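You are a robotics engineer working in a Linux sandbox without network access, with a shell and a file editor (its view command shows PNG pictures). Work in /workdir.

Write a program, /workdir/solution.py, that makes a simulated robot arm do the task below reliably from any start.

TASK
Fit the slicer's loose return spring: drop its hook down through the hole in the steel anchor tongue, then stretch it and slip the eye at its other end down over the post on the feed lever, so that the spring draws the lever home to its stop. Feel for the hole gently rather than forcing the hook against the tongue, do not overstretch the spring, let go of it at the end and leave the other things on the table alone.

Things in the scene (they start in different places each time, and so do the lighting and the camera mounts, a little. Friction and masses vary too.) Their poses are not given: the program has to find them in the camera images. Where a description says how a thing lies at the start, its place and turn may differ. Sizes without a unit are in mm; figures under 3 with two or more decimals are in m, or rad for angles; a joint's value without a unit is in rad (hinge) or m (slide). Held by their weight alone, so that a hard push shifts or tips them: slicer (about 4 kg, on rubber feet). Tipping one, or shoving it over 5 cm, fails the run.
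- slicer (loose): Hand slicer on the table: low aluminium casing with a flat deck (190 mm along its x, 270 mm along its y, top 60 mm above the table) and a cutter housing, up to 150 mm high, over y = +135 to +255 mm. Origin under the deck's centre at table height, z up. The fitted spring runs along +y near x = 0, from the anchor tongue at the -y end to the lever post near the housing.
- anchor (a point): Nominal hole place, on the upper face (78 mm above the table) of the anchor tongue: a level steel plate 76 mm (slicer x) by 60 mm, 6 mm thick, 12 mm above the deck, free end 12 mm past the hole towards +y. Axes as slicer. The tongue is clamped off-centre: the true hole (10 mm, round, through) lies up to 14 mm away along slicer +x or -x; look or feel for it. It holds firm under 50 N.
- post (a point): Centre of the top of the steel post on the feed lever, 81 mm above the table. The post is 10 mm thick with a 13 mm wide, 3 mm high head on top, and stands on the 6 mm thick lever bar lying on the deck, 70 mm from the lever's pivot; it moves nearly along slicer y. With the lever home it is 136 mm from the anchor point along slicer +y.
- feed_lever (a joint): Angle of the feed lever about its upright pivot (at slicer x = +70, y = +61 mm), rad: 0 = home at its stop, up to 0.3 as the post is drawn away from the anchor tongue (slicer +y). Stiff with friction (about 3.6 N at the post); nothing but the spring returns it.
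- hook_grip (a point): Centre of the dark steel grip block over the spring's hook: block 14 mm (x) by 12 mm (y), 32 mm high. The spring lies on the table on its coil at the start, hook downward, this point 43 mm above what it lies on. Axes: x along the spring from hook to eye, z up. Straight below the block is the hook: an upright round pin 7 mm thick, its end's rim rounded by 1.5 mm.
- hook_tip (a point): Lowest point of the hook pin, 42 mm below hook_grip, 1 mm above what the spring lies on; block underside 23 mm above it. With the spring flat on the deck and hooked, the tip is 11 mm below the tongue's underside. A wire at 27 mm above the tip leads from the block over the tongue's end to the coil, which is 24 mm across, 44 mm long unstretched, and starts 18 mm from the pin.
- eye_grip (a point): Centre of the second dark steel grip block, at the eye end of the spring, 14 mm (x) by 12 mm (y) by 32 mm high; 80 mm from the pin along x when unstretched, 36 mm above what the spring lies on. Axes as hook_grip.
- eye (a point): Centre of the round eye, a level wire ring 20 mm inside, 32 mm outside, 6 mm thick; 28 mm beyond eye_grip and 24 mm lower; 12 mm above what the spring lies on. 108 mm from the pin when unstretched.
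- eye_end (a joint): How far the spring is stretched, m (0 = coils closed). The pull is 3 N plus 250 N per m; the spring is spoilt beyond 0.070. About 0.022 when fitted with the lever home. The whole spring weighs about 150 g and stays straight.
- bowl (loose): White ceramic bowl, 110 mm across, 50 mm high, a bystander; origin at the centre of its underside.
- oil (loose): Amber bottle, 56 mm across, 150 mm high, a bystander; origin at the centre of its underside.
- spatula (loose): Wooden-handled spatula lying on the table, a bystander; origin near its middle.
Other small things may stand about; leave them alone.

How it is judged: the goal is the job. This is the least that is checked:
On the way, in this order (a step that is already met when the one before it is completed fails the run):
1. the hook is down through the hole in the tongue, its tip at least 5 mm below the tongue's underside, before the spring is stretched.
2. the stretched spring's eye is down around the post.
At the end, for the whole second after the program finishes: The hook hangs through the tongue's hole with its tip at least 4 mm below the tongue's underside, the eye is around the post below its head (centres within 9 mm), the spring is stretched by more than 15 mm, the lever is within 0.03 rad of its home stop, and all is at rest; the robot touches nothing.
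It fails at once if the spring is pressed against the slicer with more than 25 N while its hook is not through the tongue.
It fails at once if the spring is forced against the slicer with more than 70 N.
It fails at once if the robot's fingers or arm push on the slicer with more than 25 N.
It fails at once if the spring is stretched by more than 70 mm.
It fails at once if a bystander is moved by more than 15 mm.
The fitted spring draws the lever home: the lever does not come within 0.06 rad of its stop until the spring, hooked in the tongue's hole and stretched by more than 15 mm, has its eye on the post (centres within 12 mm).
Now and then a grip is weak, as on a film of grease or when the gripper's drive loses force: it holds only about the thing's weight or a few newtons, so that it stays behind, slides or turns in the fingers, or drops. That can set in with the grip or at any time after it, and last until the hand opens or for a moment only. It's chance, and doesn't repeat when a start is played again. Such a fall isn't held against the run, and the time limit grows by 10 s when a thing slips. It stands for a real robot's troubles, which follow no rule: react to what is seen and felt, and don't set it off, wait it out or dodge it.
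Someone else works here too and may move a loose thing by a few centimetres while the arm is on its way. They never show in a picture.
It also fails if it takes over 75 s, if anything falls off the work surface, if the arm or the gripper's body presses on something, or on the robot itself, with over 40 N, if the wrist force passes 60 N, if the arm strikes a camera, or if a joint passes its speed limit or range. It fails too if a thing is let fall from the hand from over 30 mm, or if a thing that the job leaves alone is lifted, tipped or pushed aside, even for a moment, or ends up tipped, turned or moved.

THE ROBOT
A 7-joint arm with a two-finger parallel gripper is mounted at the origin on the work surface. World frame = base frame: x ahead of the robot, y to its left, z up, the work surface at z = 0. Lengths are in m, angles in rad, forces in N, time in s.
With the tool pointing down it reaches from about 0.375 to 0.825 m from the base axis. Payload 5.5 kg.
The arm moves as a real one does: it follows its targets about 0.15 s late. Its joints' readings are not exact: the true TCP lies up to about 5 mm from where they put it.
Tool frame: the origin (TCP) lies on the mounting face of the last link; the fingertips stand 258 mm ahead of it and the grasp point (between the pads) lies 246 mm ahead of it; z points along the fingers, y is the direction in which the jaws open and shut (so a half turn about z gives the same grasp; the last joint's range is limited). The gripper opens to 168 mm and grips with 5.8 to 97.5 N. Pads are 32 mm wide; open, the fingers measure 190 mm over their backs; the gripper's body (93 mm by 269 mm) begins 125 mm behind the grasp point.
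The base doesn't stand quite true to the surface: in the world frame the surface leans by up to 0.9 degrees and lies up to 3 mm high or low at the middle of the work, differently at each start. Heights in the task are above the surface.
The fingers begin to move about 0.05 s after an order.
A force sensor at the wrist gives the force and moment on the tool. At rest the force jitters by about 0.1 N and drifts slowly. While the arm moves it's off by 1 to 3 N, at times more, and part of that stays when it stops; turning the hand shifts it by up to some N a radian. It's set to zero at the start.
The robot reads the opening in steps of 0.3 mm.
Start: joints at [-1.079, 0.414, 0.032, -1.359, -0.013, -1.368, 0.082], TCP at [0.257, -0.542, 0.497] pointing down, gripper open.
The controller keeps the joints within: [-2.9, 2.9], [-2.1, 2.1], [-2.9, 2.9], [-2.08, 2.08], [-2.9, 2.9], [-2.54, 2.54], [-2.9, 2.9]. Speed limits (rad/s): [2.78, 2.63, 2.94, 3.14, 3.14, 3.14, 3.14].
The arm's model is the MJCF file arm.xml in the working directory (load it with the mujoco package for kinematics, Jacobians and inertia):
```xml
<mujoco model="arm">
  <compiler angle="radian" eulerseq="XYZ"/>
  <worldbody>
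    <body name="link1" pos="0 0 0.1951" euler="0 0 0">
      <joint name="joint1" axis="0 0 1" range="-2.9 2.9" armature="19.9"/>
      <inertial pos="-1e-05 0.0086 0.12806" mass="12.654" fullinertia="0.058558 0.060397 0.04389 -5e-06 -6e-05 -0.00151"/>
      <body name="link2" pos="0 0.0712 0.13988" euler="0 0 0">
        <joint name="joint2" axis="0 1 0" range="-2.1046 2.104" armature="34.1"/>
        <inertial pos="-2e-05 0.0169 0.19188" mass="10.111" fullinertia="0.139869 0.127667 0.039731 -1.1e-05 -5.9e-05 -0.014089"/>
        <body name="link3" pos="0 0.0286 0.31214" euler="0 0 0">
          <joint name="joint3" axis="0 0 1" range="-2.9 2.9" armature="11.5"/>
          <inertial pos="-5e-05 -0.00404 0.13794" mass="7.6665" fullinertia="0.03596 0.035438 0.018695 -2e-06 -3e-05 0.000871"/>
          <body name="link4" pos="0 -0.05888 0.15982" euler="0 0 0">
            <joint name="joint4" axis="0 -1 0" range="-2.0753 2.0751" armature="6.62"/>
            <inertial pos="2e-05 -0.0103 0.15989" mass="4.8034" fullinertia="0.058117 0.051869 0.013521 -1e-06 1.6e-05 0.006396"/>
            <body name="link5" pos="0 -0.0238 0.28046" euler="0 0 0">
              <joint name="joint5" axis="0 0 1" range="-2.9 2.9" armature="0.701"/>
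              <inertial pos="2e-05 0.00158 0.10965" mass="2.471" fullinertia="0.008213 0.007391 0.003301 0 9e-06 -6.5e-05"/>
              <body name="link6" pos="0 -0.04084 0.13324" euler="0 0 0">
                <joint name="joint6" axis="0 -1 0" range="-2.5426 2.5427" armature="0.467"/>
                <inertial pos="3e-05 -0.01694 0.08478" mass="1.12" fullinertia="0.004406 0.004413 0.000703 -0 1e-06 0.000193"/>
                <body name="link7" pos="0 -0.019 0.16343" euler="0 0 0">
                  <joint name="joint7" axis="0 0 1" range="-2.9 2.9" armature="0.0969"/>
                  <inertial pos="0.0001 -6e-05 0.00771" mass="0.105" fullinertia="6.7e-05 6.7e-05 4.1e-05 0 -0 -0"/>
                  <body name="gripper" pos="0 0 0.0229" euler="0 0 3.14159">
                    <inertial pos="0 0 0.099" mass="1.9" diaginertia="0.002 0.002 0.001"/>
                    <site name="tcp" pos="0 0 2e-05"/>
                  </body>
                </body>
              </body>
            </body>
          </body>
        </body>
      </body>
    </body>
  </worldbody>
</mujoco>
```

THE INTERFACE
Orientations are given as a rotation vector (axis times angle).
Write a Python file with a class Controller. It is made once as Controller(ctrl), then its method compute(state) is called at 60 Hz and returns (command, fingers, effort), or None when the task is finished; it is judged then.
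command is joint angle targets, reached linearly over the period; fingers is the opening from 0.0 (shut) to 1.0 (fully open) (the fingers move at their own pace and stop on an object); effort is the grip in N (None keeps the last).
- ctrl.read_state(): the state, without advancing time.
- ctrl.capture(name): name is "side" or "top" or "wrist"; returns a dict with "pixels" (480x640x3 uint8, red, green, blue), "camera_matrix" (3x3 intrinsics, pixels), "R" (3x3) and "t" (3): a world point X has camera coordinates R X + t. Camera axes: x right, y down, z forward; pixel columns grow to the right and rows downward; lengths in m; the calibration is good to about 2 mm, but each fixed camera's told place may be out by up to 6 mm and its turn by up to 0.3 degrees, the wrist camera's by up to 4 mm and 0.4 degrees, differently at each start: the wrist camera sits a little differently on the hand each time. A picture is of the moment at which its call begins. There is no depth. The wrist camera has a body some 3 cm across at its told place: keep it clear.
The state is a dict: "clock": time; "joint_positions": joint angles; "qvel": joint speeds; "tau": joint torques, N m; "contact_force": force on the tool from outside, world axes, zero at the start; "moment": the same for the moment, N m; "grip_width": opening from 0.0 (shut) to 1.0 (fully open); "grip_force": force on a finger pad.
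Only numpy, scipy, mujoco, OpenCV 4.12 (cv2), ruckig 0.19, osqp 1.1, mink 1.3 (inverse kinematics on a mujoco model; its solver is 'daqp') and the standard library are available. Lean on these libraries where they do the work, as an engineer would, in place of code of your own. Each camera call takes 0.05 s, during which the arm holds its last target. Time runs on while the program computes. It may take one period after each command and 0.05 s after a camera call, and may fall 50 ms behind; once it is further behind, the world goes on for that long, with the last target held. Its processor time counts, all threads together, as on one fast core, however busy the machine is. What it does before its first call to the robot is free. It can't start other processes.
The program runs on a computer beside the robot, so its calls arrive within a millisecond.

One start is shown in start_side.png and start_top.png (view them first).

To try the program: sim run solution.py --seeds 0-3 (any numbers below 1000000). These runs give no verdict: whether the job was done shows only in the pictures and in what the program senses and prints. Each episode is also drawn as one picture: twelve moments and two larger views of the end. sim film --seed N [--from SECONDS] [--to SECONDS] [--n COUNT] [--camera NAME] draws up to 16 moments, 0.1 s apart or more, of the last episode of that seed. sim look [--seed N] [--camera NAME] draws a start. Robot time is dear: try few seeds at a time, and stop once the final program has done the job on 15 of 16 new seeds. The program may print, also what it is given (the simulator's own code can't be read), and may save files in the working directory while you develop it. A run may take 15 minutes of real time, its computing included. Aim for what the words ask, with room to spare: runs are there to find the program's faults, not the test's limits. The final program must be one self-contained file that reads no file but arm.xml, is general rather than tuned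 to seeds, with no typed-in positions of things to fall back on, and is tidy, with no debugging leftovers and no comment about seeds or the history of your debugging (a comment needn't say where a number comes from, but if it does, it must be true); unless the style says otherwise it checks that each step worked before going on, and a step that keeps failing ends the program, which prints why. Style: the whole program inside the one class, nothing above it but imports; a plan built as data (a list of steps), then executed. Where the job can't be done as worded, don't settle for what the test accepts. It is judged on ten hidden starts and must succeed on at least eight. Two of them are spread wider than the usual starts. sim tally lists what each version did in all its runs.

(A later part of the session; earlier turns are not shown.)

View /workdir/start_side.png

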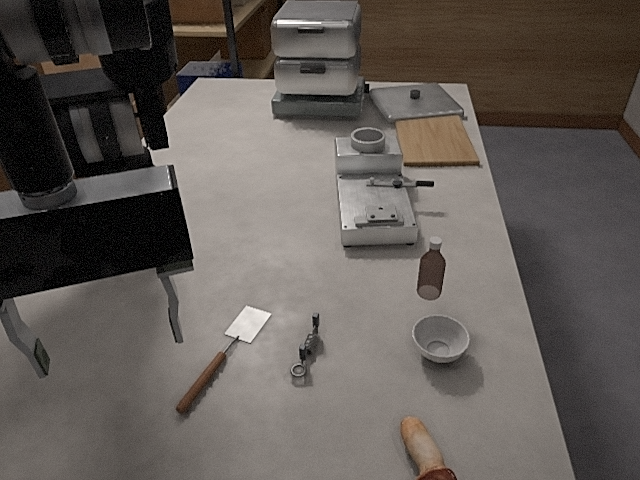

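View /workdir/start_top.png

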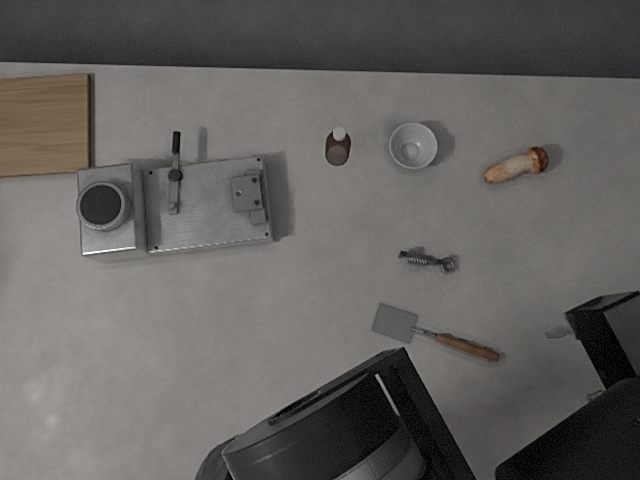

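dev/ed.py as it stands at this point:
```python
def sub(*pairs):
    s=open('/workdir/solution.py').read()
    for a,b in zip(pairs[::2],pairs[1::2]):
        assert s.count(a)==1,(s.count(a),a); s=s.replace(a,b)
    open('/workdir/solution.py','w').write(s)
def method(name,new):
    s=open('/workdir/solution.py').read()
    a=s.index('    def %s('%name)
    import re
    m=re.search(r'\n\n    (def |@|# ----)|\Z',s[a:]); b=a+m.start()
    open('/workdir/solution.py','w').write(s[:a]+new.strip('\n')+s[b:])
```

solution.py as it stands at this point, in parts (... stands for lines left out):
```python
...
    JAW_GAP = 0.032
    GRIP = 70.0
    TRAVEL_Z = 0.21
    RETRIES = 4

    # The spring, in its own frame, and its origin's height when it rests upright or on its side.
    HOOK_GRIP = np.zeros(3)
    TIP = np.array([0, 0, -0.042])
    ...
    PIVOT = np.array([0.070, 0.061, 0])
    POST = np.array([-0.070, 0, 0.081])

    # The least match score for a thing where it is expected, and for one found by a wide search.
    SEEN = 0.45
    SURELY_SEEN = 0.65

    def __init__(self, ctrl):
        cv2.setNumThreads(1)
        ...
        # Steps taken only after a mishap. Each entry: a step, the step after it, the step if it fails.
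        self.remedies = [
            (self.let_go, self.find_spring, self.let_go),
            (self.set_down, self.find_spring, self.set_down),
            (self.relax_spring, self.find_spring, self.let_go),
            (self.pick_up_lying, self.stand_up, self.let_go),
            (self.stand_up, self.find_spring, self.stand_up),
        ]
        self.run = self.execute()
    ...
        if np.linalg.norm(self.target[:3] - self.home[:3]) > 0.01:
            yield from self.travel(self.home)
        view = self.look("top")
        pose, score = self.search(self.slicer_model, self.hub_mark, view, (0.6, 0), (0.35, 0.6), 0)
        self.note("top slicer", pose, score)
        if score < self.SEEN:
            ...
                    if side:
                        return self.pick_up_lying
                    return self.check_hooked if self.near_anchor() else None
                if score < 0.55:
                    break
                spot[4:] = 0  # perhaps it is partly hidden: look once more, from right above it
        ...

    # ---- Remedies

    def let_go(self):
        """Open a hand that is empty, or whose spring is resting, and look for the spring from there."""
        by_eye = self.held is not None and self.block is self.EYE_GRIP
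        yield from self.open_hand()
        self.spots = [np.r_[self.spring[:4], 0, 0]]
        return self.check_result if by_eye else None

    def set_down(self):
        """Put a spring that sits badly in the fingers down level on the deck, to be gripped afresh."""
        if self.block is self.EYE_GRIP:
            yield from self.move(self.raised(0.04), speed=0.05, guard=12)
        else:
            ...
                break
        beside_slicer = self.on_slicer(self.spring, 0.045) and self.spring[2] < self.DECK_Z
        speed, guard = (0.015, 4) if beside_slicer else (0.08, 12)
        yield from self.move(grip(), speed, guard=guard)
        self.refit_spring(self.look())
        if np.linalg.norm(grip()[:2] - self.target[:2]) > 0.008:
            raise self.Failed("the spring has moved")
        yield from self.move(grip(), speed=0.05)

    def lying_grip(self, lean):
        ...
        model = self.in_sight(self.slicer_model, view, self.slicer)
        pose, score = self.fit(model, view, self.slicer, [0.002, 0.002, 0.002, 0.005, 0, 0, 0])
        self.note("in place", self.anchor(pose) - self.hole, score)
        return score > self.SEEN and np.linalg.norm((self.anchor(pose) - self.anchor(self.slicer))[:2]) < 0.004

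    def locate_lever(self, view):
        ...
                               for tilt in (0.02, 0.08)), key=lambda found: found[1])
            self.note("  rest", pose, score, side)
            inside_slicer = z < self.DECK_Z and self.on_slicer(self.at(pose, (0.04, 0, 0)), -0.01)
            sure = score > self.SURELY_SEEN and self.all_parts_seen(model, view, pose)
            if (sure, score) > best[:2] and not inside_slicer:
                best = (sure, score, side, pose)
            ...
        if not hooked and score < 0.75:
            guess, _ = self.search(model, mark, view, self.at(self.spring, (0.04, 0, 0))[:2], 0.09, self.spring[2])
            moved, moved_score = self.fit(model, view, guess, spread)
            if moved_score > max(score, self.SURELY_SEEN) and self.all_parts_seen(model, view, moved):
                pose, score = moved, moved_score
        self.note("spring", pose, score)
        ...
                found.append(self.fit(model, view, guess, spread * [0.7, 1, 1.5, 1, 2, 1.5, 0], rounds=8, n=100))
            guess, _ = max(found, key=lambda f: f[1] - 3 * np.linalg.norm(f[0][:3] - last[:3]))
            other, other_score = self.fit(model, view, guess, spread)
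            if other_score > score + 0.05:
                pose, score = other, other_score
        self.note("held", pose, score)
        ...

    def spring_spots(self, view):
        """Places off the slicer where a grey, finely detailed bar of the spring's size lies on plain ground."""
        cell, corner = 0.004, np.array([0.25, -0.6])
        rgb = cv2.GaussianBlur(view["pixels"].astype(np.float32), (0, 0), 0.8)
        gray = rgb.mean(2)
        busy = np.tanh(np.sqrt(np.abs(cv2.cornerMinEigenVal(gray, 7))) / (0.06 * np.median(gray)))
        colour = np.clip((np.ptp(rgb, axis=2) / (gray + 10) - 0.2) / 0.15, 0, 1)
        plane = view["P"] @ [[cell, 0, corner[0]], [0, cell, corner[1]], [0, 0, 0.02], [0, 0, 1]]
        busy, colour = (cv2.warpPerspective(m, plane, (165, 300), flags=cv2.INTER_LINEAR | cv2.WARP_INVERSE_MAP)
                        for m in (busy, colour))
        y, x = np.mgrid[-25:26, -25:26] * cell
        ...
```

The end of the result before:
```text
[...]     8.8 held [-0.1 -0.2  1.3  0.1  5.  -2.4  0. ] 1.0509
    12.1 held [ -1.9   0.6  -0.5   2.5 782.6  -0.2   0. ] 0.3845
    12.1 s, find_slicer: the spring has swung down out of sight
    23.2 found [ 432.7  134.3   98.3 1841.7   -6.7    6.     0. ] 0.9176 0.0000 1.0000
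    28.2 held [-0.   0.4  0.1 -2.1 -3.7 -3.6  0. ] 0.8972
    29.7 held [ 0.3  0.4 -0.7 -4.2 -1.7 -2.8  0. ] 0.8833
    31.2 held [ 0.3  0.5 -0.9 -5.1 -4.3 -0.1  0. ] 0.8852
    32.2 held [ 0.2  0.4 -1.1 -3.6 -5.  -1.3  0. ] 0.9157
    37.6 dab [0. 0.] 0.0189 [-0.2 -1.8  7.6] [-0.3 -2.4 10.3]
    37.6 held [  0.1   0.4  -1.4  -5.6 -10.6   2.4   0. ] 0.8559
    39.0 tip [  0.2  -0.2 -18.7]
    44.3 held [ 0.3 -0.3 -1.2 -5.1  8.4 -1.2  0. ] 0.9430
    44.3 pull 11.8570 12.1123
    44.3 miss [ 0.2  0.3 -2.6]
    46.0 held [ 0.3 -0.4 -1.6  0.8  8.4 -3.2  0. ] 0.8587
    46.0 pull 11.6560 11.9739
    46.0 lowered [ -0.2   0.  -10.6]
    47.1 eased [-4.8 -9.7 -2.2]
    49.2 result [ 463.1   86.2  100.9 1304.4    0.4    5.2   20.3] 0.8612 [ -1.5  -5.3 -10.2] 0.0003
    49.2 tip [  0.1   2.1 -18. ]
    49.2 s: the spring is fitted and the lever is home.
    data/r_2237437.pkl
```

```bash
cd /workdir; sim film --seed 14 --from 12 --to 42 --n 16 --camera side; sim film --seed 15 --from 11 --to 22 --n 8 --camera side; ls -t pics | head -3
```

```text
picture: /workdir/pics/part_4_14.png
picture: /workdir/pics/part_5_15.png
part_5_15.png
part_4_14.png
film_26_15.png
```

View /workdir/pics/part_4_14.png

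View /workdir/pics/part_5_15.png

View /workdir/pics/film_26_15.png

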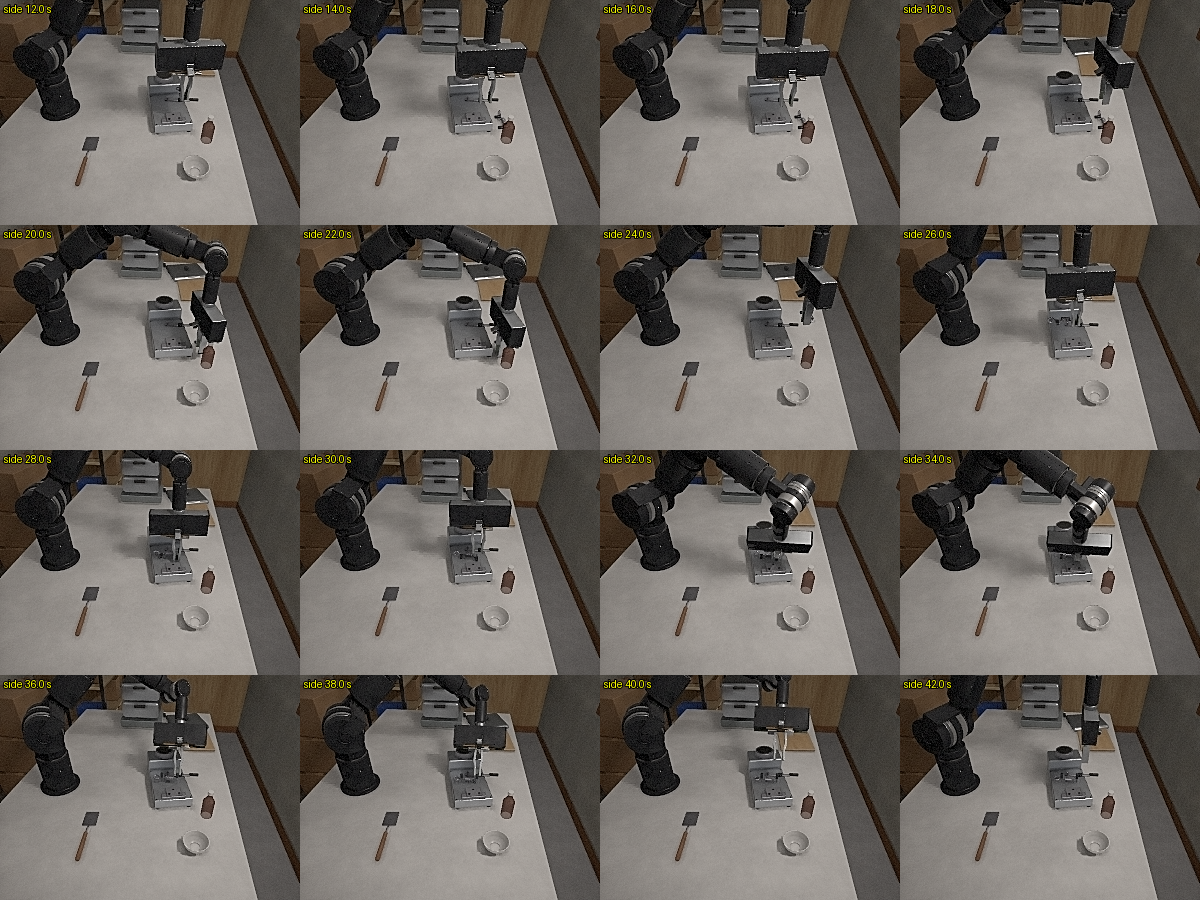

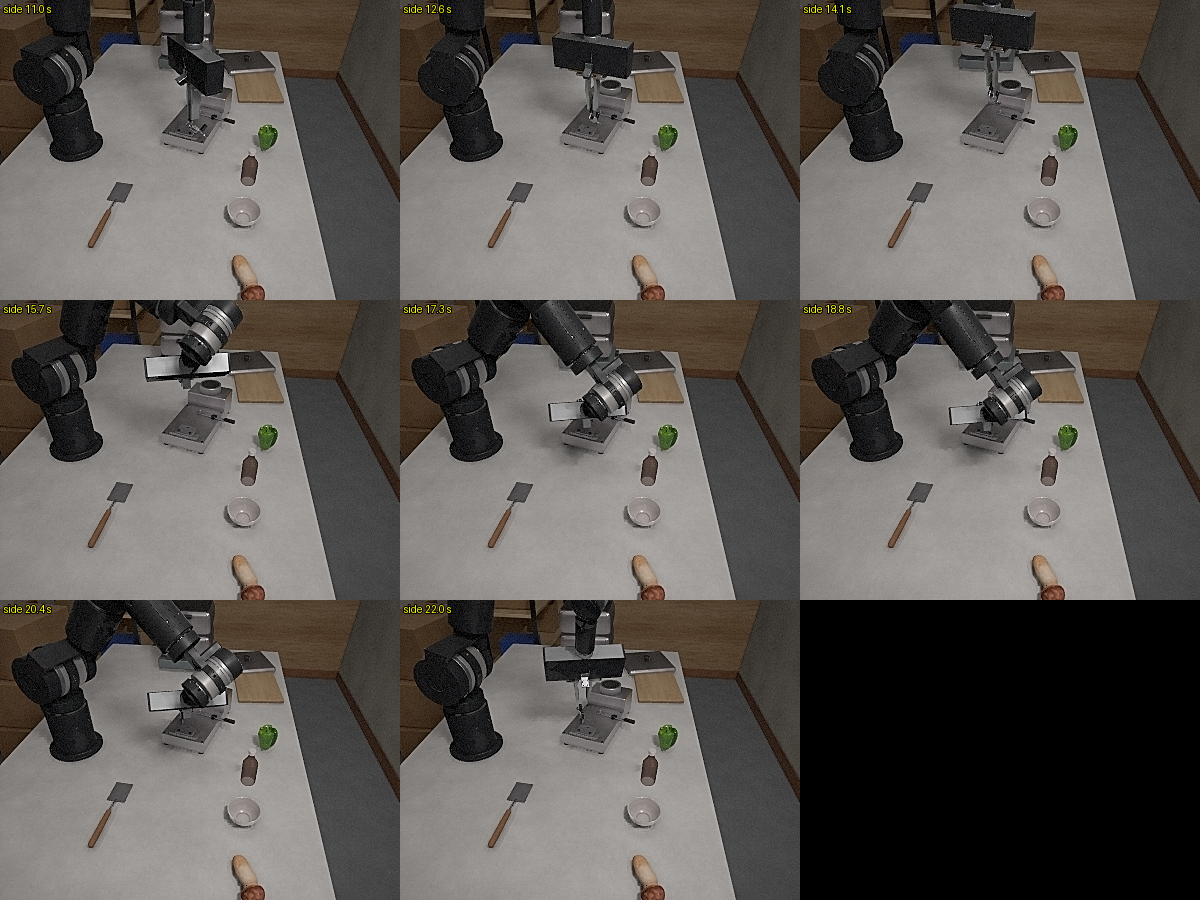

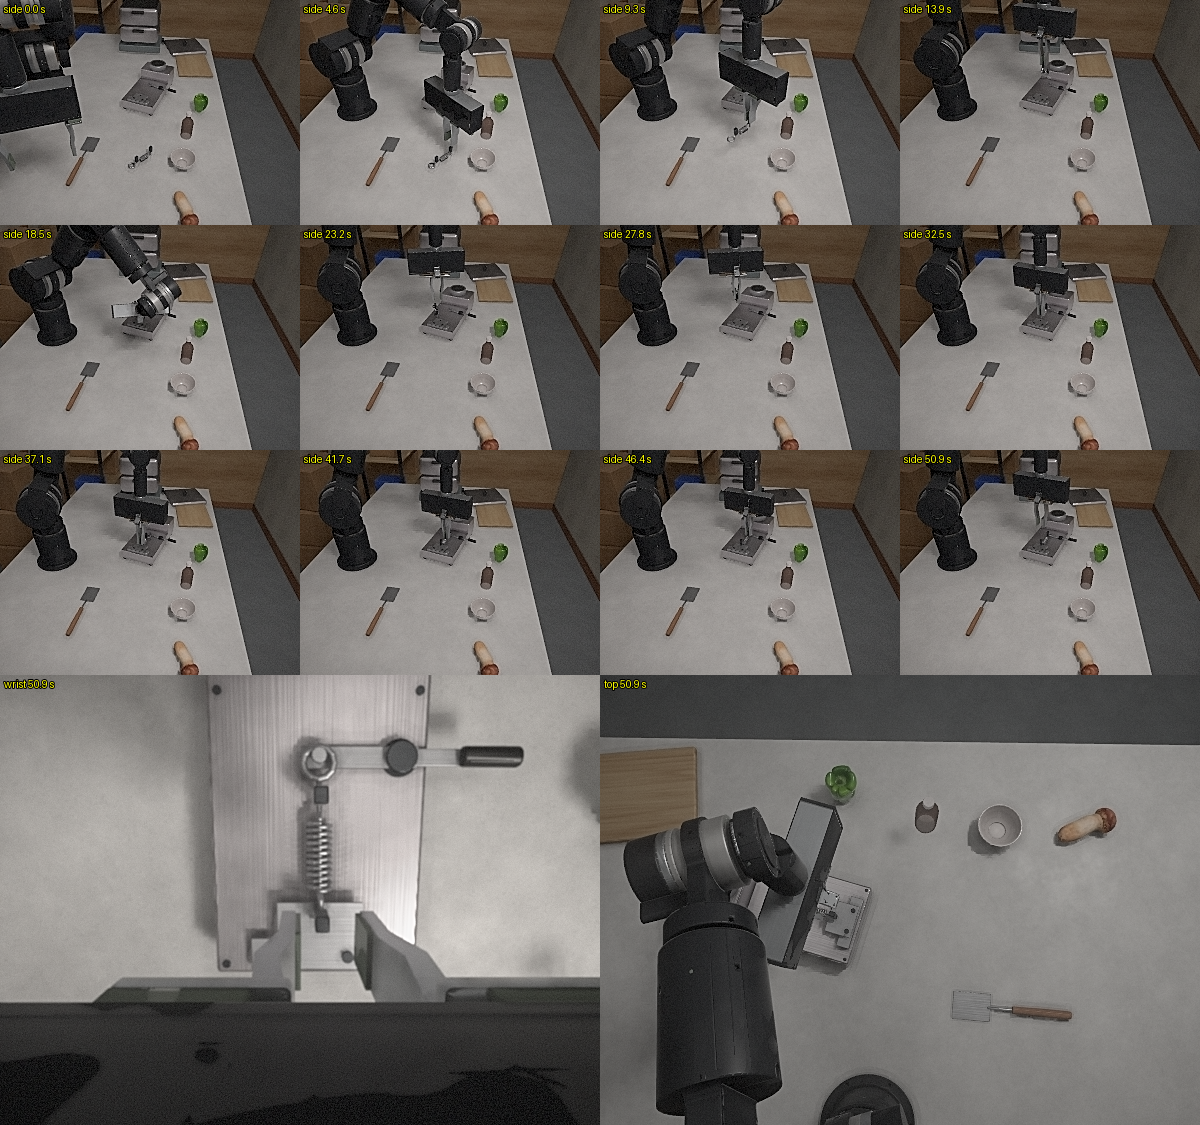

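```bash
cd /workdir; python - <<'E'
import sys; sys.path.insert(0,'dev')
from ed import *
method('let_go','''
    def let_go(self):
        """Open the hand and look for the spring from there, unless that would drop it."""
        by_eye = self.held is not None and self.block is self.EYE_GRIP
        if self.held is not None and self.holding() and not by_eye:
            return self.stand_up if self.side else self.set_down
        yield from self.open_hand()
        self.spots = [np.r_[self.spring[:4], 0, 0]]
        return self.check_result if by_eye else None
''')
sub("(self.set_down, self.find_spring, self.set_down)","(self.set_down, self.find_spring, self.let_go)",
"(self.stand_up, self.find_spring, self.stand_up)","(self.stand_up, self.find_spring, self.let_go)",
"if other_score > score + 0.05:","if other_score > score + (0.05 if by_hook else 0.12):",
"return score > self.SEEN and np.linalg.norm((self.anchor(pose)","return score > self.LIKELY and np.linalg.norm((self.anchor(pose)",
"if score < 0.55:","if score < self.LIKELY:",
"""    # The least match score for a thing where it is expected, and for one found by a wide search.
    SEEN = 0.45
    SURELY_SEEN = 0.65
""","""    # Match scores: enough for a thing where it is expected, for a lead, and for a find in a wide search.
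    SEEN, LIKELY, SURE = 0.45, 0.55, 0.65
""","score > self.SURELY_SEEN and","score > self.SURE and","max(score, self.SURELY_SEEN)","max(score, self.SURE)",
"view, (0.6, 0), (0.35, 0.6), 0)","view, self.WORK_AREA.mean(0),\n                                  np.ptp(self.WORK_AREA, axis=0) / 2, 0)",
"    RETRIES = 4\n","    RETRIES = 4\n    WORK_AREA = np.array([[0.25, -0.6], [0.91, 0.6]])  # opposite corners of what is searched from above\n",
"cell, corner = 0.004, np.array([0.25, -0.6])","cell, corner = 0.004, self.WORK_AREA[0]\n        size = np.round(np.ptp(self.WORK_AREA, axis=0) / cell).astype(int)",
"plane, (165, 300), flags","plane, size, flags",
"""        yield from self.move(grip(), speed, guard=guard)
        self.refit_spring(self.look())
        if np.linalg.norm(grip()[:2] - self.target[:2]) > 0.008:
            raise self.Failed("the spring has moved")
""","""        for height in (0.03, 0):
            yield from self.move(grip() + [0, 0, height, 0, 0, 0], speed, guard=guard)
            self.refit_spring(self.look())
            if np.linalg.norm(grip()[:2] - self.target[:2]) > 0.005:
                raise self.Failed("the spring has moved")
""")
E
cat solution.py
```

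```text
import cv2
import mink
import mujoco
import numpy as np
import ruckig
from scipy.spatial.transform import Rotation


class Controller:
    """Fits the slicer's return spring: hook into the tongue, then eye over the post.

    A pose is (x, y, z, yaw, pitch, roll); a thing's pose has a seventh figure for its sliding part
    (the spring's stretch, the tongue's offset). The hand's frame has its origin at the grasp point
    and z up the fingers, with the wrist camera on its +x side. The spring's origin is hook_grip.
    Things are found by matching edge models to the pictures. Steps are generators that yield once
    per control period.
    """

    class Failed(Exception):
        """A step did not work. `resume` is the step to go on with, if not the one the plan gives."""

        def __init__(self, why, resume=None):
            super().__init__(why)
            self.resume = resume

    DT = 1 / 60
    STROKE = 0.168
    GRASP_POINT = 0.246
    JAW_GAP = 0.032
    GRIP = 70.0
    TRAVEL_Z = 0.21
    RETRIES = 4
    WORK_AREA = np.array([[0.25, -0.6], [0.91, 0.6]])  # opposite corners of what is searched from above

    # The spring, in its own frame, and its origin's height when it rests upright or on its side.
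    HOOK_GRIP = np.zeros(3)
    TIP = np.array([0, 0, -0.042])
    COIL = np.array([0.040, 0, -0.031])
    EYE_GRIP = np.array([0.080, 0, -0.007])
    EYE = np.array([0.108, 0, -0.031])
    UPRIGHT_Z = 0.043
    LYING_Z = 0.012

    # The slicer, in its own frame; the post is in the lever's frame.
    DECK_Z = 0.060
    ANCHOR = np.array([0, -0.075, 0.078])
    PIVOT = np.array([0.070, 0.061, 0])
    POST = np.array([-0.070, 0, 0.081])

    # Match scores: enough for a thing where it is expected, for a lead, and for a find in a wide search.
    SEEN, LIKELY, SURE = 0.45, 0.55, 0.65

    def __init__(self, ctrl):
        cv2.setNumThreads(1)
        self.rng = np.random.default_rng(0)
        self.build_models()
        self.arm = mujoco.MjModel.from_xml_path("arm.xml")
        self.arm_data = mujoco.MjData(self.arm)
        self.config = mink.Configuration(self.arm)
        self.reach = mink.FrameTask("tcp", "site", position_cost=1.0, orientation_cost=0.5)
        self.posture = mink.PostureTask(self.arm, cost=[0, 0, 0.004, 0, 0, 0, 0])
        self.limits = [mink.ConfigurationLimit(self.arm, min_distance_from_limits=0.03),
                       mink.VelocityLimit(self.arm, {f"joint{i}": 2.2 for i in range(1, 8)})]

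        self.ctrl = ctrl
        self.state = ctrl.read_state()
        self.config.update(self.state["joint_positions"])
        self.target = self.pose_of(self.hand())
        self.home = self.target.copy()
        self.trim = np.zeros(3)
        self.gap = self.STROKE
        self.forces = [self.state["contact_force"]]

        self.mount = np.eye(4)  # correction of the wrist camera's place on the hand
        self.spots = []         # poses at which to look for the spring
        self.spring = None      # its pose while it rests
        self.side = 0           # +1 or -1 if it rests rolled onto that side
        self.held = None        # its pose in the hand's frame while it is gripped
        self.block = None       # the grip block it is held by
        self.slicer = self.hole = self.lever = None
        self.slack = self.bearing = self.eye_start = None

        # Each entry: a step, and the step to go on with if it fails.
        self.plan = [
            (self.calibrate_camera, self.calibrate_camera),
            (self.survey, self.survey),
            (self.find_spring, self.survey),
            (self.grasp_hook, self.let_go),
            (self.lift_spring, self.let_go),
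            (self.find_slicer, self.find_slicer),
            (self.find_hole, self.find_slicer),
            (self.insert_hook, self.find_slicer),
            (self.release_hook, self.let_go),
            (self.check_hooked, self.let_go),
            (self.grasp_eye, self.let_go),
            (self.stretch_spring, self.relax_spring),
            (self.lower_eye, self.relax_spring),
            (self.release_eye, self.let_go),
            (self.check_result, self.find_spring),
        ]
        # Steps taken only after a mishap. Each entry: a step, the step after it, the step if it fails.
        self.remedies = [
            (self.let_go, self.find_spring, self.let_go),
            (self.set_down, self.find_spring, self.let_go),
            (self.relax_spring, self.find_spring, self.let_go),
            (self.pick_up_lying, self.stand_up, self.let_go),
            (self.stand_up, self.find_spring, self.let_go),
        ]
        self.run = self.execute()

    def compute(self, state):
        self.state = state
        self.forces = self.forces[-11:] + [state["contact_force"]]
        try:
            next(self.run)
        except StopIteration:
            return None
        return self.config.q, self.gap / self.STROKE, self.GRIP

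    def execute(self):
        """Work through the plan. A step may return another step to go on with."""
        following = [step for step, _ in self.plan[1:]] + [None]
        routes = {step: (after, back) for (step, back), after in zip(self.plan, following)}
        routes.update({step: (after, back) for step, after, back in self.remedies})
        failures = dict.fromkeys(routes, 0)
        step = self.plan[0][0]
        while step:
            after, back = routes[step]
            try:
                step = (yield from step()) or after
            except self.Failed as failure:
                failures[step] += 1
                print(f"{self.state['clock']:.1f} s, {step.__name__}: {failure}")
                if failures[step] > self.RETRIES:
                    print(f"Giving up: {step.__name__} keeps failing.")
                    return
                step = failure.resume or back
        print(f"{self.state['clock']:.1f} s: the spring is fitted and the lever is home.")

    # ---- The plan's steps

    def calibrate_camera(self):
        """Find how the wrist camera really sits on the hand, from where it sees the open pads."""
        yield
        y = 500 * self.width()
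        pads = np.vstack([self.line((-14.4, y, -10.5), (14.4, y, -10.5), 20, dark=1),
                          self.line((-14.4, y, 32), (-14.4, y, -10.5), 20, dark=1),
                          self.line((14.4, -y, -10.5), (-14.4, -y, -10.5), 20, dark=1),
                          self.line((-14.4, -y, -10.5), (-14.4, -y, 32), 20, dark=1)])
        view = self.from_hand(self.look())
        pose, score = max((self.fit(pads, view, np.zeros(7), [0.003, 0.003, 0.003, 0.006, 0, 0, 0])
                           for _ in range(2)), key=lambda found: found[1])
        self.note("pads", pose, score)
        if score < self.SEEN:
            raise self.Failed("the wrist camera does not see the pads")
        self.mount = self.frame(pose)

    def survey(self):
        """Find the slicer, and likely places for the spring, in the top picture."""
        if np.linalg.norm(self.target[:3] - self.home[:3]) > 0.01:
            yield from self.travel(self.home)
        view = self.look("top")
        pose, score = self.search(self.slicer_model, self.hub_mark, view, self.WORK_AREA.mean(0),
                                  np.ptp(self.WORK_AREA, axis=0) / 2, 0)
        self.note("top slicer", pose, score)
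        if score < self.SEEN:
            raise self.Failed("the slicer is not in the top picture")
        self.slicer = pose
        found = []
        for place, likeness in self.spring_spots(view):
            pose, score = self.search(*self.shapes[0], view, place, 0.06, self.UPRIGHT_Z)
            pose[:2] += place - self.at(pose, (0.055, 0, 0))[:2]
            found.append((likeness + score, pose))
        found.sort(key=lambda spot: -spot[0])
        self.spots = [pose for _, pose in found[:3]]
        self.spots.insert(1 if found and found[0][0] > 0.75 else 0, self.over_slicer((0, -0.06, 0)))
        self.note("spots", self.spots[0], [f[0] for f in found])

    def find_spring(self):
        """Look closely at each likely place until the spring is seen, however it rests."""
        self.gap = self.JAW_GAP
        while self.spots:
            spot = self.spots.pop(0)
            for _ in range(2):
                back, height = (0.07, spot[2] + 0.06) if spot[2] > 0.15 else (0.03, self.TRAVEL_Z)
                yield from self.travel([*self.at(spot, (-back, 0, 0))[:2], height, spot[3], 0, 0])
                sure, score, side, spot = self.recognise_spring(self.look(), self.at(spot, self.COIL)[:2])
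                self.note("found", spot, score, side, sure)
                if sure:
                    self.spring, self.side = spot, side
                    if side:
                        return self.pick_up_lying
                    return self.check_hooked if self.near_anchor() else None
                if score < self.LIKELY:
                    break
                spot[4:] = 0  # perhaps it is partly hidden: look once more, from right above it
        raise self.Failed("the spring is not where it was expected")

    def grasp_hook(self):
        def grip():
            pitch = self.spring[4] if abs(self.spring[4]) > 0.1 else 0
            return np.r_[self.spring[:4], pitch, 0]

        yield from self.approach(grip)
        yield from self.close_on(self.HOOK_GRIP)

    def lift_spring(self):
        yield from self.move(self.raised(self.TRAVEL_Z - self.target[2]))
        self.check_hook_grip(self.look())

    def find_slicer(self):
        yield from self.travel(self.over_slicer((0.04, -0.12, self.TRAVEL_Z)))
        view = self.look()
        self.check_hook_grip(view)
        self.locate_slicer(view)

    def find_hole(self):
        """Look straight down through the hole, past the side of the held spring."""
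        yield from self.move(self.over_slicer((self.slicer[6] + 0.034, -0.135, 0.105 + self.hang())))
        view = self.look()
        self.check_hook_grip(view)
        self.refit_slicer(view)
        pose, score = self.fit(self.in_sight(self.tongue_model, view, self.slicer), view, self.slicer,
                               [0.001, 0.001, 0, 0, 0, 0, 0])
        self.note("tongue", pose, score)
        if score < self.SEEN:
            raise self.Failed("the hole is not to be seen")
        self.hole = self.anchor(pose)

    def insert_hook(self):
        """Dab the hook into the hole. If it is stopped, follow the rim's push or try the places around."""
        toward = self.at(self.slicer, self.PIVOT + self.POST + [0, 0.015, 0]) - self.hole
        heading = np.arctan2(toward[1], toward[0])

        def hand_for(xy, depth):
            return self.hand_for_spring([*xy, self.hole[2] - depth - self.TIP[2], heading, 0, 0])

        def tip_depth():
            return self.hole[2] - self.held_point(self.TIP)[2]

        around = [radius * np.array([np.cos(a), np.sin(a)]) for radius, n in ((0.0025, 6), (0.0047, 9))
                  for a in np.arange(n) * 2 * np.pi / n]
        xy = self.hole[:2].copy()
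        yield from self.move(hand_for(xy, -0.014))
        view = self.look()
        self.check_hook_grip(view)
        if not self.slicer_in_place(view):
            raise self.Failed("the slicer has moved")
        yield from self.move(hand_for(xy, -0.004), speed=0.03)
        rest = yield from self.resting_force()
        for _ in range(20):
            push = yield from self.press(hand_for(xy, 0.004), rest, 0.004, 1.5)
            if push is None:
                push = yield from self.press(hand_for(xy, 0.026), rest, 0.007, 2.0)
            self.note("dab", xy - self.hole[:2], tip_depth(), push, self.force() - rest)
            if tip_depth() > 0.013:
                self.look_at_held(self.look())
                if tip_depth() > 0.011:
                    self.hole[:2] = xy
                    return
                break
            sideways, entered = np.linalg.norm(push[:2]), tip_depth() > 0.0045
            clear = tip_depth() - 0.002
            yield from self.lift_off(0.001)
            if sideways > 0.4 * push[2] or entered:
                xy = xy + 0.0012 * push[:2] / sideways
            elif around:
                xy = self.hole[:2] + around.pop(0)
            else:
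                break
            yield from self.move(hand_for(xy, clear), speed=0.03)
        yield from self.move(self.raised(0.035), speed=0.1)
        raise self.Failed("the hook did not go down through the hole")

    def release_hook(self):
        yield from self.open_hand()

    def check_hooked(self):
        yield from self.hover([*self.spring[:3], self.spring[3], 0, 0])
        view = self.look()
        self.refit_spring(view)
        if self.hole is None or not self.slicer_in_place(view):
            self.locate_slicer(view)
            self.hole = self.anchor(self.slicer)
        if not self.hooked():
            raise self.Failed("the hook is not down in the hole", self.grasp_hook)

    def grasp_eye(self):
        def grip():
            return np.r_[self.at(self.spring, self.EYE_GRIP), self.spring[3], 0, 0]

        yield from self.hover(grip())
        view = self.look()
        self.locate_lever(view)
        self.refit_spring(view, hooked=True)
        self.spring[2] += self.hole[2] + 0.018 - grip()[2]  # on the deck, eye_grip is 18 mm above the tongue
        yield from self.move(grip(), speed=0.08, guard=12)
        self.slack = yield from self.resting_force()
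        yield from self.close_on(self.EYE_GRIP)
        self.eye_start = self.held_point(self.EYE)
        self.bearing = self.aim(self.eye_start).T @ self.frame(self.target)[:3, :3]

    def stretch_spring(self):
        """Tip the spring up about its hook until the eye clears the post, and draw the eye out over it."""
        over = self.post() + [0, 0, 0.009]
        if np.linalg.norm(over - self.hole) - self.EYE[0] > 0.062:
            raise self.Failed("reaching the post would overstretch the spring")
        yield from self.move(self.hand_for_eye([*self.eye_start[:2], over[2]]), speed=0.05, settle=False)
        for tolerance in (0.0012, 0.0015, 0.002, 0.0025):
            yield from self.move(self.hand_for_eye(over), speed=0.05, settle=False)
            yield from self.wait(0.25)
            yield from self.kept_true(self.wait(0.6))
            self.check_eye_grip()
            miss = self.held_point(self.EYE) - over
            self.note("miss", miss)
            if np.linalg.norm(miss[:2]) < tolerance and abs(miss[2]) < 0.0045:
                return
        raise self.Failed("the eye does not come to lie over the post")

    def lower_eye(self):
        around = self.hand_for_eye(self.post() - [0, 0, 0.009])
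        yield from self.kept_true(self.press(around, self.force(10), 0.010, 5.0))
        yield from self.wait(0.2)
        self.check_eye_grip()
        self.note("lowered", self.held_point(self.EYE) - self.post())
        if self.held_point(self.EYE)[2] > self.post()[2] - 0.004:
            raise self.Failed("the eye did not go down past the post's head")
< truncated lines 328-764 >
...                             self.circle(0, 195, 150, 41.5, 24, dark=1),
                                       self.ends(-92, 92, -130, 130, 59, 12),
                                       self.line((-90, -132, 59), (90, -132, 59), 10)])
        self.tongue_model = np.vstack([self.circle(0, -75, 77.5, 5.2, 30, slide=x, dark=0.8),
                                       self.circle(-25, -112, 80.3, 5.5, 12, slide=x, dark=0.8),
                                       self.circle(25, -112, 80.3, 5.5, 12, slide=x, dark=0.8),
                                       self.box(-38, 38, -123, -63, 77.5, 5, slide=x)])
        self.lever_model = np.vstack([hub, self.circle(-70, 0, 80.5, 6.4, 20),
                                      self.sides(-80, -18, -9, 9, 65.5, 10),
                                      self.sides(54, 100, -8, 8, 68, 10, dark=1)])
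        self.hub_mark = self.circle(0, 0, 0, 14.5, 20, dark=1), [(0.070, 0.061, 0.067)]
        self.screw_mark = self.circle(0, 0, 0, 3.9, 10, dark=1), [(-0.085, -0.125, 0.061), (0.085, -0.125, 0.061)]

    # ---- Matching models to pictures

    def look(self, camera="wrist"):
        """Take a picture. The view holds its slopes, sharp and blurred, and the matrix that projects into it."""
        self.state = self.ctrl.read_state()
        picture = self.ctrl.capture(camera)
        gray = cv2.cvtColor(picture["pixels"], cv2.COLOR_RGB2GRAY).astype(np.float32)
        P, hand, blur = picture["camera_matrix"] @ np.c_[picture["R"], picture["t"]], self.hand(), 0.8
        if camera == "wrist":
            P, blur = P @ hand @ self.mount @ np.linalg.inv(hand), 1.5
        return {"pixels": picture["pixels"], "slope": self.slopes(gray, 0.7), "blurred": self.slopes(gray, blur),
                "grain": 1.4 * blur / picture["camera_matrix"][0, 0], "P": P, "hand": hand}

    @staticmethod
    def slopes(gray, blur):
        """The brightness gradient divided by the contrast nearby."""
        gray = cv2.GaussianBlur(gray, (0, 0), blur)
        gx, gy = (cv2.Sobel(gray, cv2.CV_32F, *axis, scale=1 / 8) for axis in ((1, 0), (0, 1)))
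        contrast = np.sqrt(cv2.GaussianBlur(gx * gx + gy * gy, (0, 0), 3.5 * blur) + 3.0 ** 2)
        return np.dstack([gx / contrast, gy / contrast])

    @staticmethod
    def blurred(view):
        return {**view, "slope": view["blurred"]}

    @staticmethod
    def from_hand(view):
        """The same view, for poses given in the hand's frame."""
        return {**view, "P": view["P"] @ view["hand"]}

    @staticmethod
    def project(model, view, poses):
        """Pixel places and pixel tangents of the model's points, one row for each pose."""
        turn = view["P"][:, :3] @ Rotation.from_euler("ZYX", poses[:, 3:6]).as_matrix()
        shift = poses[:, :3] @ view["P"][:, :3].T + view["P"][:, 3]
        full = np.concatenate([turn, turn * poses[:, 6, None, None], shift[:, :, None]], 2).astype(np.float32)
        h = full @ np.c_[model[:, :3], model[:, 6:9], np.ones(len(model), np.float32)].T
        d = full[:, :, :3] @ model[:, 3:6].T
        u, v = h[:, 0] / h[:, 2], h[:, 1] / h[:, 2]
        return u, v, d[:, 0] - u * d[:, 2], d[:, 1] - v * d[:, 2]

    def in_sight(self, model, view, pose):
        """The model's points that are in the wrist picture and not behind the hand or what it holds."""
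        u, v = (a[0] for a in self.project(model, view, np.array([pose]))[:2])
        tips = self.from_hand(view)["P"] @ [[1, 0, 0], [0, 1, 0], [0, 0, -0.01], [0, 0, 1]]
        x, y, w = np.linalg.solve(tips, [u, v, np.ones_like(u)])
        x, aside = x / w, abs(y / w) - self.width() / 2
        hidden = (x < -0.028) | ((x < 0.017) & (aside > -0.002) & (aside < 0.04))
        if self.held is not None:
            hidden |= (x < 0.125) & (aside < 0.008)
        seen = (u > 3) & (u < 636) & (v > 3) & ~hidden
        if seen.sum() < 25:
            raise self.Failed("too little of the thing is in the picture")
        return model[seen]

    def match(self, model, view, poses):
        """How well the picture's edges agree with the model at each pose: 0 by chance, near 1 if it is there."""
        scores, dark = [], model[:, 9]
        for part in np.array_split(poses, 1 + len(poses) * len(model) // 50000):
            u, v, du, dv = self.project(model, view, part)
            slope = cv2.remap(view["slope"], u, v, cv2.INTER_LINEAR)
            size = np.sqrt(du * du + dv * dv)
            across = (slope[..., 1] * du - slope[..., 0] * dv) / size
            along = (slope[..., 0] * du + slope[..., 1] * dv) / size
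            scores.append((dark * across + (1 - abs(dark)) * (abs(across) - abs(along))).mean(1))
        return np.concatenate(scores)

    def fit(self, model, view, guess, spread, rounds=14, n=250):
        """The best pose near a guess and its score, by cross-entropy search."""
        guess, spread = np.asarray(guess, float), np.asarray(spread, float)
        free = np.flatnonzero(spread)
        mean, cov = np.zeros(len(free)), np.eye(len(free))
        best = mean
        share = np.log(n // 10 + 0.5) - np.log(np.arange(n // 10) + 1)
        share /= share.sum()
        for i in range(rounds):
            draws = self.rng.multivariate_normal(mean, cov, n if i else 6 * n)
            draws[0], draws[1] = best, mean
            poses = np.tile(guess, (len(draws), 1))
            poses[:, free] += draws * spread[free]
            scores = self.match(model, view, poses)
            order = np.argsort(0.004 * (draws ** 2).sum(1) - scores)[:len(share)]
            elite, best = draws[order], draws[order[0]]
            mean = share @ elite
            cov = 0.15 * cov + 1.1 * ((elite - mean).T * share) @ (elite - mean)
        return poses[order[0]], float(scores[order[0]])

    def search(self, model, mark, view, centre, reach, z):
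        """The best level pose at height z whose mark lies within reach of centre, and its score."""
        return self.swing(model, mark, view, self.find_marks(mark, view, centre, reach, z), z)

    def find_marks(self, mark, view, centre, reach, z):
        """The points around centre that look most like the mark of a model at height z."""
        z = z + mark[1][0][2]
        step = self.grain(view, [*centre, z])
        xs, ys = (c + np.arange(-r, r, step) for c, r in zip(centre, np.broadcast_to(reach, 2)))
        grid = np.zeros((len(xs), len(ys), 7))
        grid[..., 0], grid[..., 1], grid[..., 2] = xs[:, None], ys, z
        heat = self.match(mark[0], self.blurred(view), grid.reshape(-1, 7)).reshape(grid.shape[:2])
        peaks = heat == cv2.dilate(heat, np.ones((5, 5)))
        return grid[peaks][np.argsort(-heat[peaks])[:30], :3]

    def swing(self, model, mark, view, points, z, pitch=0):
        """The best pose at height z that has a mark on the line of sight to one of the points, and its score."""
        camera = -np.linalg.solve(view["P"][:, :3], view["P"][:, 3])
        step = self.grain(view, points[0])
        turn = step / np.hypot(*mark[1][0][:2])
        yaws = np.arange(-np.pi, np.pi, 1.2 * turn)
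        spread = np.array([step, step, 0.005, turn, 0, 0, 0])
        rough = []
        for offset in mark[1]:
            offset = self.at([0, 0, 0, 0, pitch, 0], offset)
            marks = camera + (points - camera) * (z + offset[2] - camera[2]) / (points[:, 2:] - camera[2])
            poses = np.zeros((len(marks), len(yaws), 7))
            poses[..., :3] = marks[:, None] - Rotation.from_euler("z", yaws[:, None]).apply(offset)
            poses[..., 3], poses[..., 4] = yaws, pitch
            scores = self.match(model, self.blurred(view), poses.reshape(-1, 7)).reshape(len(marks), -1)
            peaks = (scores >= np.roll(scores, 1, 1)) & (scores >= np.roll(scores, -1, 1))
            rough += [self.fit(model, self.blurred(view), pose, spread, rounds=5, n=80)
                      for pose in poses[peaks][np.argsort(-scores[peaks])[:5]]]
        rough.sort(key=lambda found: -found[1])
        return max((self.fit(model, view, pose, spread / 2, rounds=6, n=100) for pose, _ in rough[:5]),
                   key=lambda found: found[1])

    @staticmethod
    def grain(view, point):
        """The search step at a point, in m."""
        return view["grain"] * (view["P"] @ [*point, 1])[2]

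    # ---- Frames and readings

    @staticmethod
    def frame(pose):
        matrix = np.eye(4)
        matrix[:3, :3], matrix[:3, 3] = Rotation.from_euler("ZYX", pose[3:6]).as_matrix(), pose[:3]
        return matrix

    @staticmethod
    def pose_of(matrix):
        return np.r_[matrix[:3, 3], Rotation.from_matrix(matrix[:3, :3]).as_euler("ZYX")]

    def at(self, pose, point):
        return (self.frame(pose) @ [*point, 1])[:3]

    def hand(self):
        self.arm_data.qpos[:] = self.state["joint_positions"]
        mujoco.mj_kinematics(self.arm, self.arm_data)
        tool, matrix = self.arm_data.site_xmat[0].reshape(3, 3), np.eye(4)
        matrix[:3, :3] = tool * [1, -1, -1]
        matrix[:3, 3] = self.arm_data.site_xpos[0] + self.GRASP_POINT * tool[:, 2]
        return matrix

    def width(self):
        return self.state["grip_width"] * self.STROKE

    def force(self, samples=3):
        return np.mean(self.forces[-samples:], 0)

    def resting_force(self):
        yield from self.wait(0.2)
        return self.force(10)

    # ---- Motion

    def command(self, pose):
        """Set the joint targets for a pose of the hand. The elbow swings out where the last joint runs short."""
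        self.target = np.array(pose, float)
        tool = self.frame(pose)[:3, :3] * [1, -1, -1]
        self.reach.set_target(mink.SE3.from_rotation_and_translation(
            mink.SO3.from_matrix(tool), pose[:3] + self.trim - self.GRASP_POINT * tool[:, 2]))
        twist = pose[3] - np.arctan2(pose[1], pose[0])
        swing = self.close_in_swing(pose) + np.sign(twist) * np.interp(abs(twist), [2.2, 3.3], [0, 0.6])
        self.posture.set_target(np.array([0, 0, swing, 0, 0, 0, 0]))
        for _ in range(2):
            velocity = mink.solve_ik(self.config, [self.reach, self.posture], self.DT / 2, "daqp",
                                     damping=1e-4, limits=self.limits)
            self.config.integrate_inplace(velocity, self.DT / 2)

    def close_in_swing(self, pose):
        """The angle for joint 3: swinging the elbow out lets the wrist come closer to the shoulder."""
        wrist = self.at(pose, (0, 0, self.GRASP_POINT + 0.186))
        return np.interp(np.linalg.norm(wrist - [0, 0, 0.335]), [0.38, 0.50], [-0.8, 0])

    def path(self, goal, speed):
        """The poses, one for each period, of a smooth straight move from the present target."""
        goal = np.array(goal[:6], float)
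        middle = np.arctan2(goal[1], goal[0]) + 0.7 * self.close_in_swing(goal)
        options = goal[3] + 2 * np.pi * np.arange(-2, 3)
        goal[3] = options[np.argmin(abs(options - middle) + 0.05 * abs(options - self.target[3]))]
        move = ruckig.InputParameter(6)
        move.current_position, move.target_position = list(self.target), list(goal)
        move.max_velocity = [speed] * 3 + [1.7, 1.0, 1.0]
        move.max_acceleration = [1.2] * 3 + [5.0] * 3
        move.max_jerk = [8.0] * 3 + [30.0] * 3
        move.synchronization = ruckig.Synchronization.Phase
        curve = ruckig.Trajectory(6)
        ruckig.Ruckig(6).calculate(move, curve)
        for t in np.arange(self.DT, curve.duration + self.DT, self.DT):
            yield np.array(curve.at_time(min(t, curve.duration))[0])

    def move(self, goal, speed=0.4, settle=True, guard=None):
        """Move straight to the goal. Stop if the upward force changes by more than guard."""
        start = self.force(10)
        for pose in self.path(goal, speed):
            for _ in range(30):  # wait for the joints where they cannot keep pace
                self.command(pose)
                yield from self.tick()
                if np.linalg.norm(self.reach.compute_error(self.config)[:3]) < 0.008:
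                    break
            else:
                self.command(np.r_[self.hand()[:3, 3], pose[3:]])
                raise self.Failed("the place is out of the arm's reach")
            if guard and abs(self.force()[2] - start[2]) > guard:
                self.command(np.r_[self.hand()[:3, 3], pose[3:]])
                raise self.Failed("the hand met something")
        if settle:
            yield from self.settle()

    def travel(self, goal, settle=True):
        """Rise to a height that clears everything on the table, then move to the goal."""
        rise = self.clear_height() - self.target[2]
        if rise > 0.025:
            yield from self.move(self.raised(rise), settle=False)
        yield from self.move(goal, settle=settle)

    def press(self, goal, rest, speed, limit):
        """Creep down to the goal. If pushed back by more than limit, stop there and return the force met."""
        poses = list(self.path(goal, speed))
        for pose in poses + poses[-1:] * 9:
            self.command(pose)
            yield from self.tick()
            if self.force(2)[2] - rest[2] > limit:
                self.command(np.r_[pose[:2], self.hand()[2, 3] + 0.001, pose[3:]])
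                yield from self.wait(0.08)
                return self.force(6) - rest
        return None

    def kept_true(self, motion):
        """Run a hold or an upright move while trimming away the sideways error left by load and friction."""
        for _ in motion:
            yield
            error = self.target[:2] - self.hand()[:2, 3]
            self.trim[:2] = np.clip(self.trim[:2] + 3 * self.DT * error, -0.004, 0.004)
            self.command(self.target)

    def lift_off(self, height):
        """Rise by a little. The joints stick on reversal, so the target climbs until the hand has followed."""
        start = self.hand()[2, 3]
        while self.hand()[2, 3] < start + height and self.target[2] < start + height + 0.010:
            self.command(self.raised(0.0004))
            yield from self.tick()
        self.command(self.raised(min(start + height + 0.001 - self.target[2], 0)))

    def tick(self):
        """Let one period pass, and notice if the spring leaves the fingers."""
        yield
        if self.held is not None and self.width() < 0.008:
            raise self.Failed("the spring has slipped out of the fingers", self.let_go)

    def raised(self, height):
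        return self.target + [0, 0, height, 0, 0, 0]

    def settle(self):
        """Wait until the hand is still and on its target, or as near as joint friction lets it come."""
        yield from self.wait(0.15)
        for _ in range(30):
            if abs(self.state["qvel"]).max() < 0.015 and np.linalg.norm(self.hand()[:3, 3] - self.target[:3]) < 0.0008:
                return
            yield from self.tick()

    def wait(self, seconds):
        for _ in range(round(seconds / self.DT)):
            yield from self.tick()

    def note(self, *a):
        pass
```

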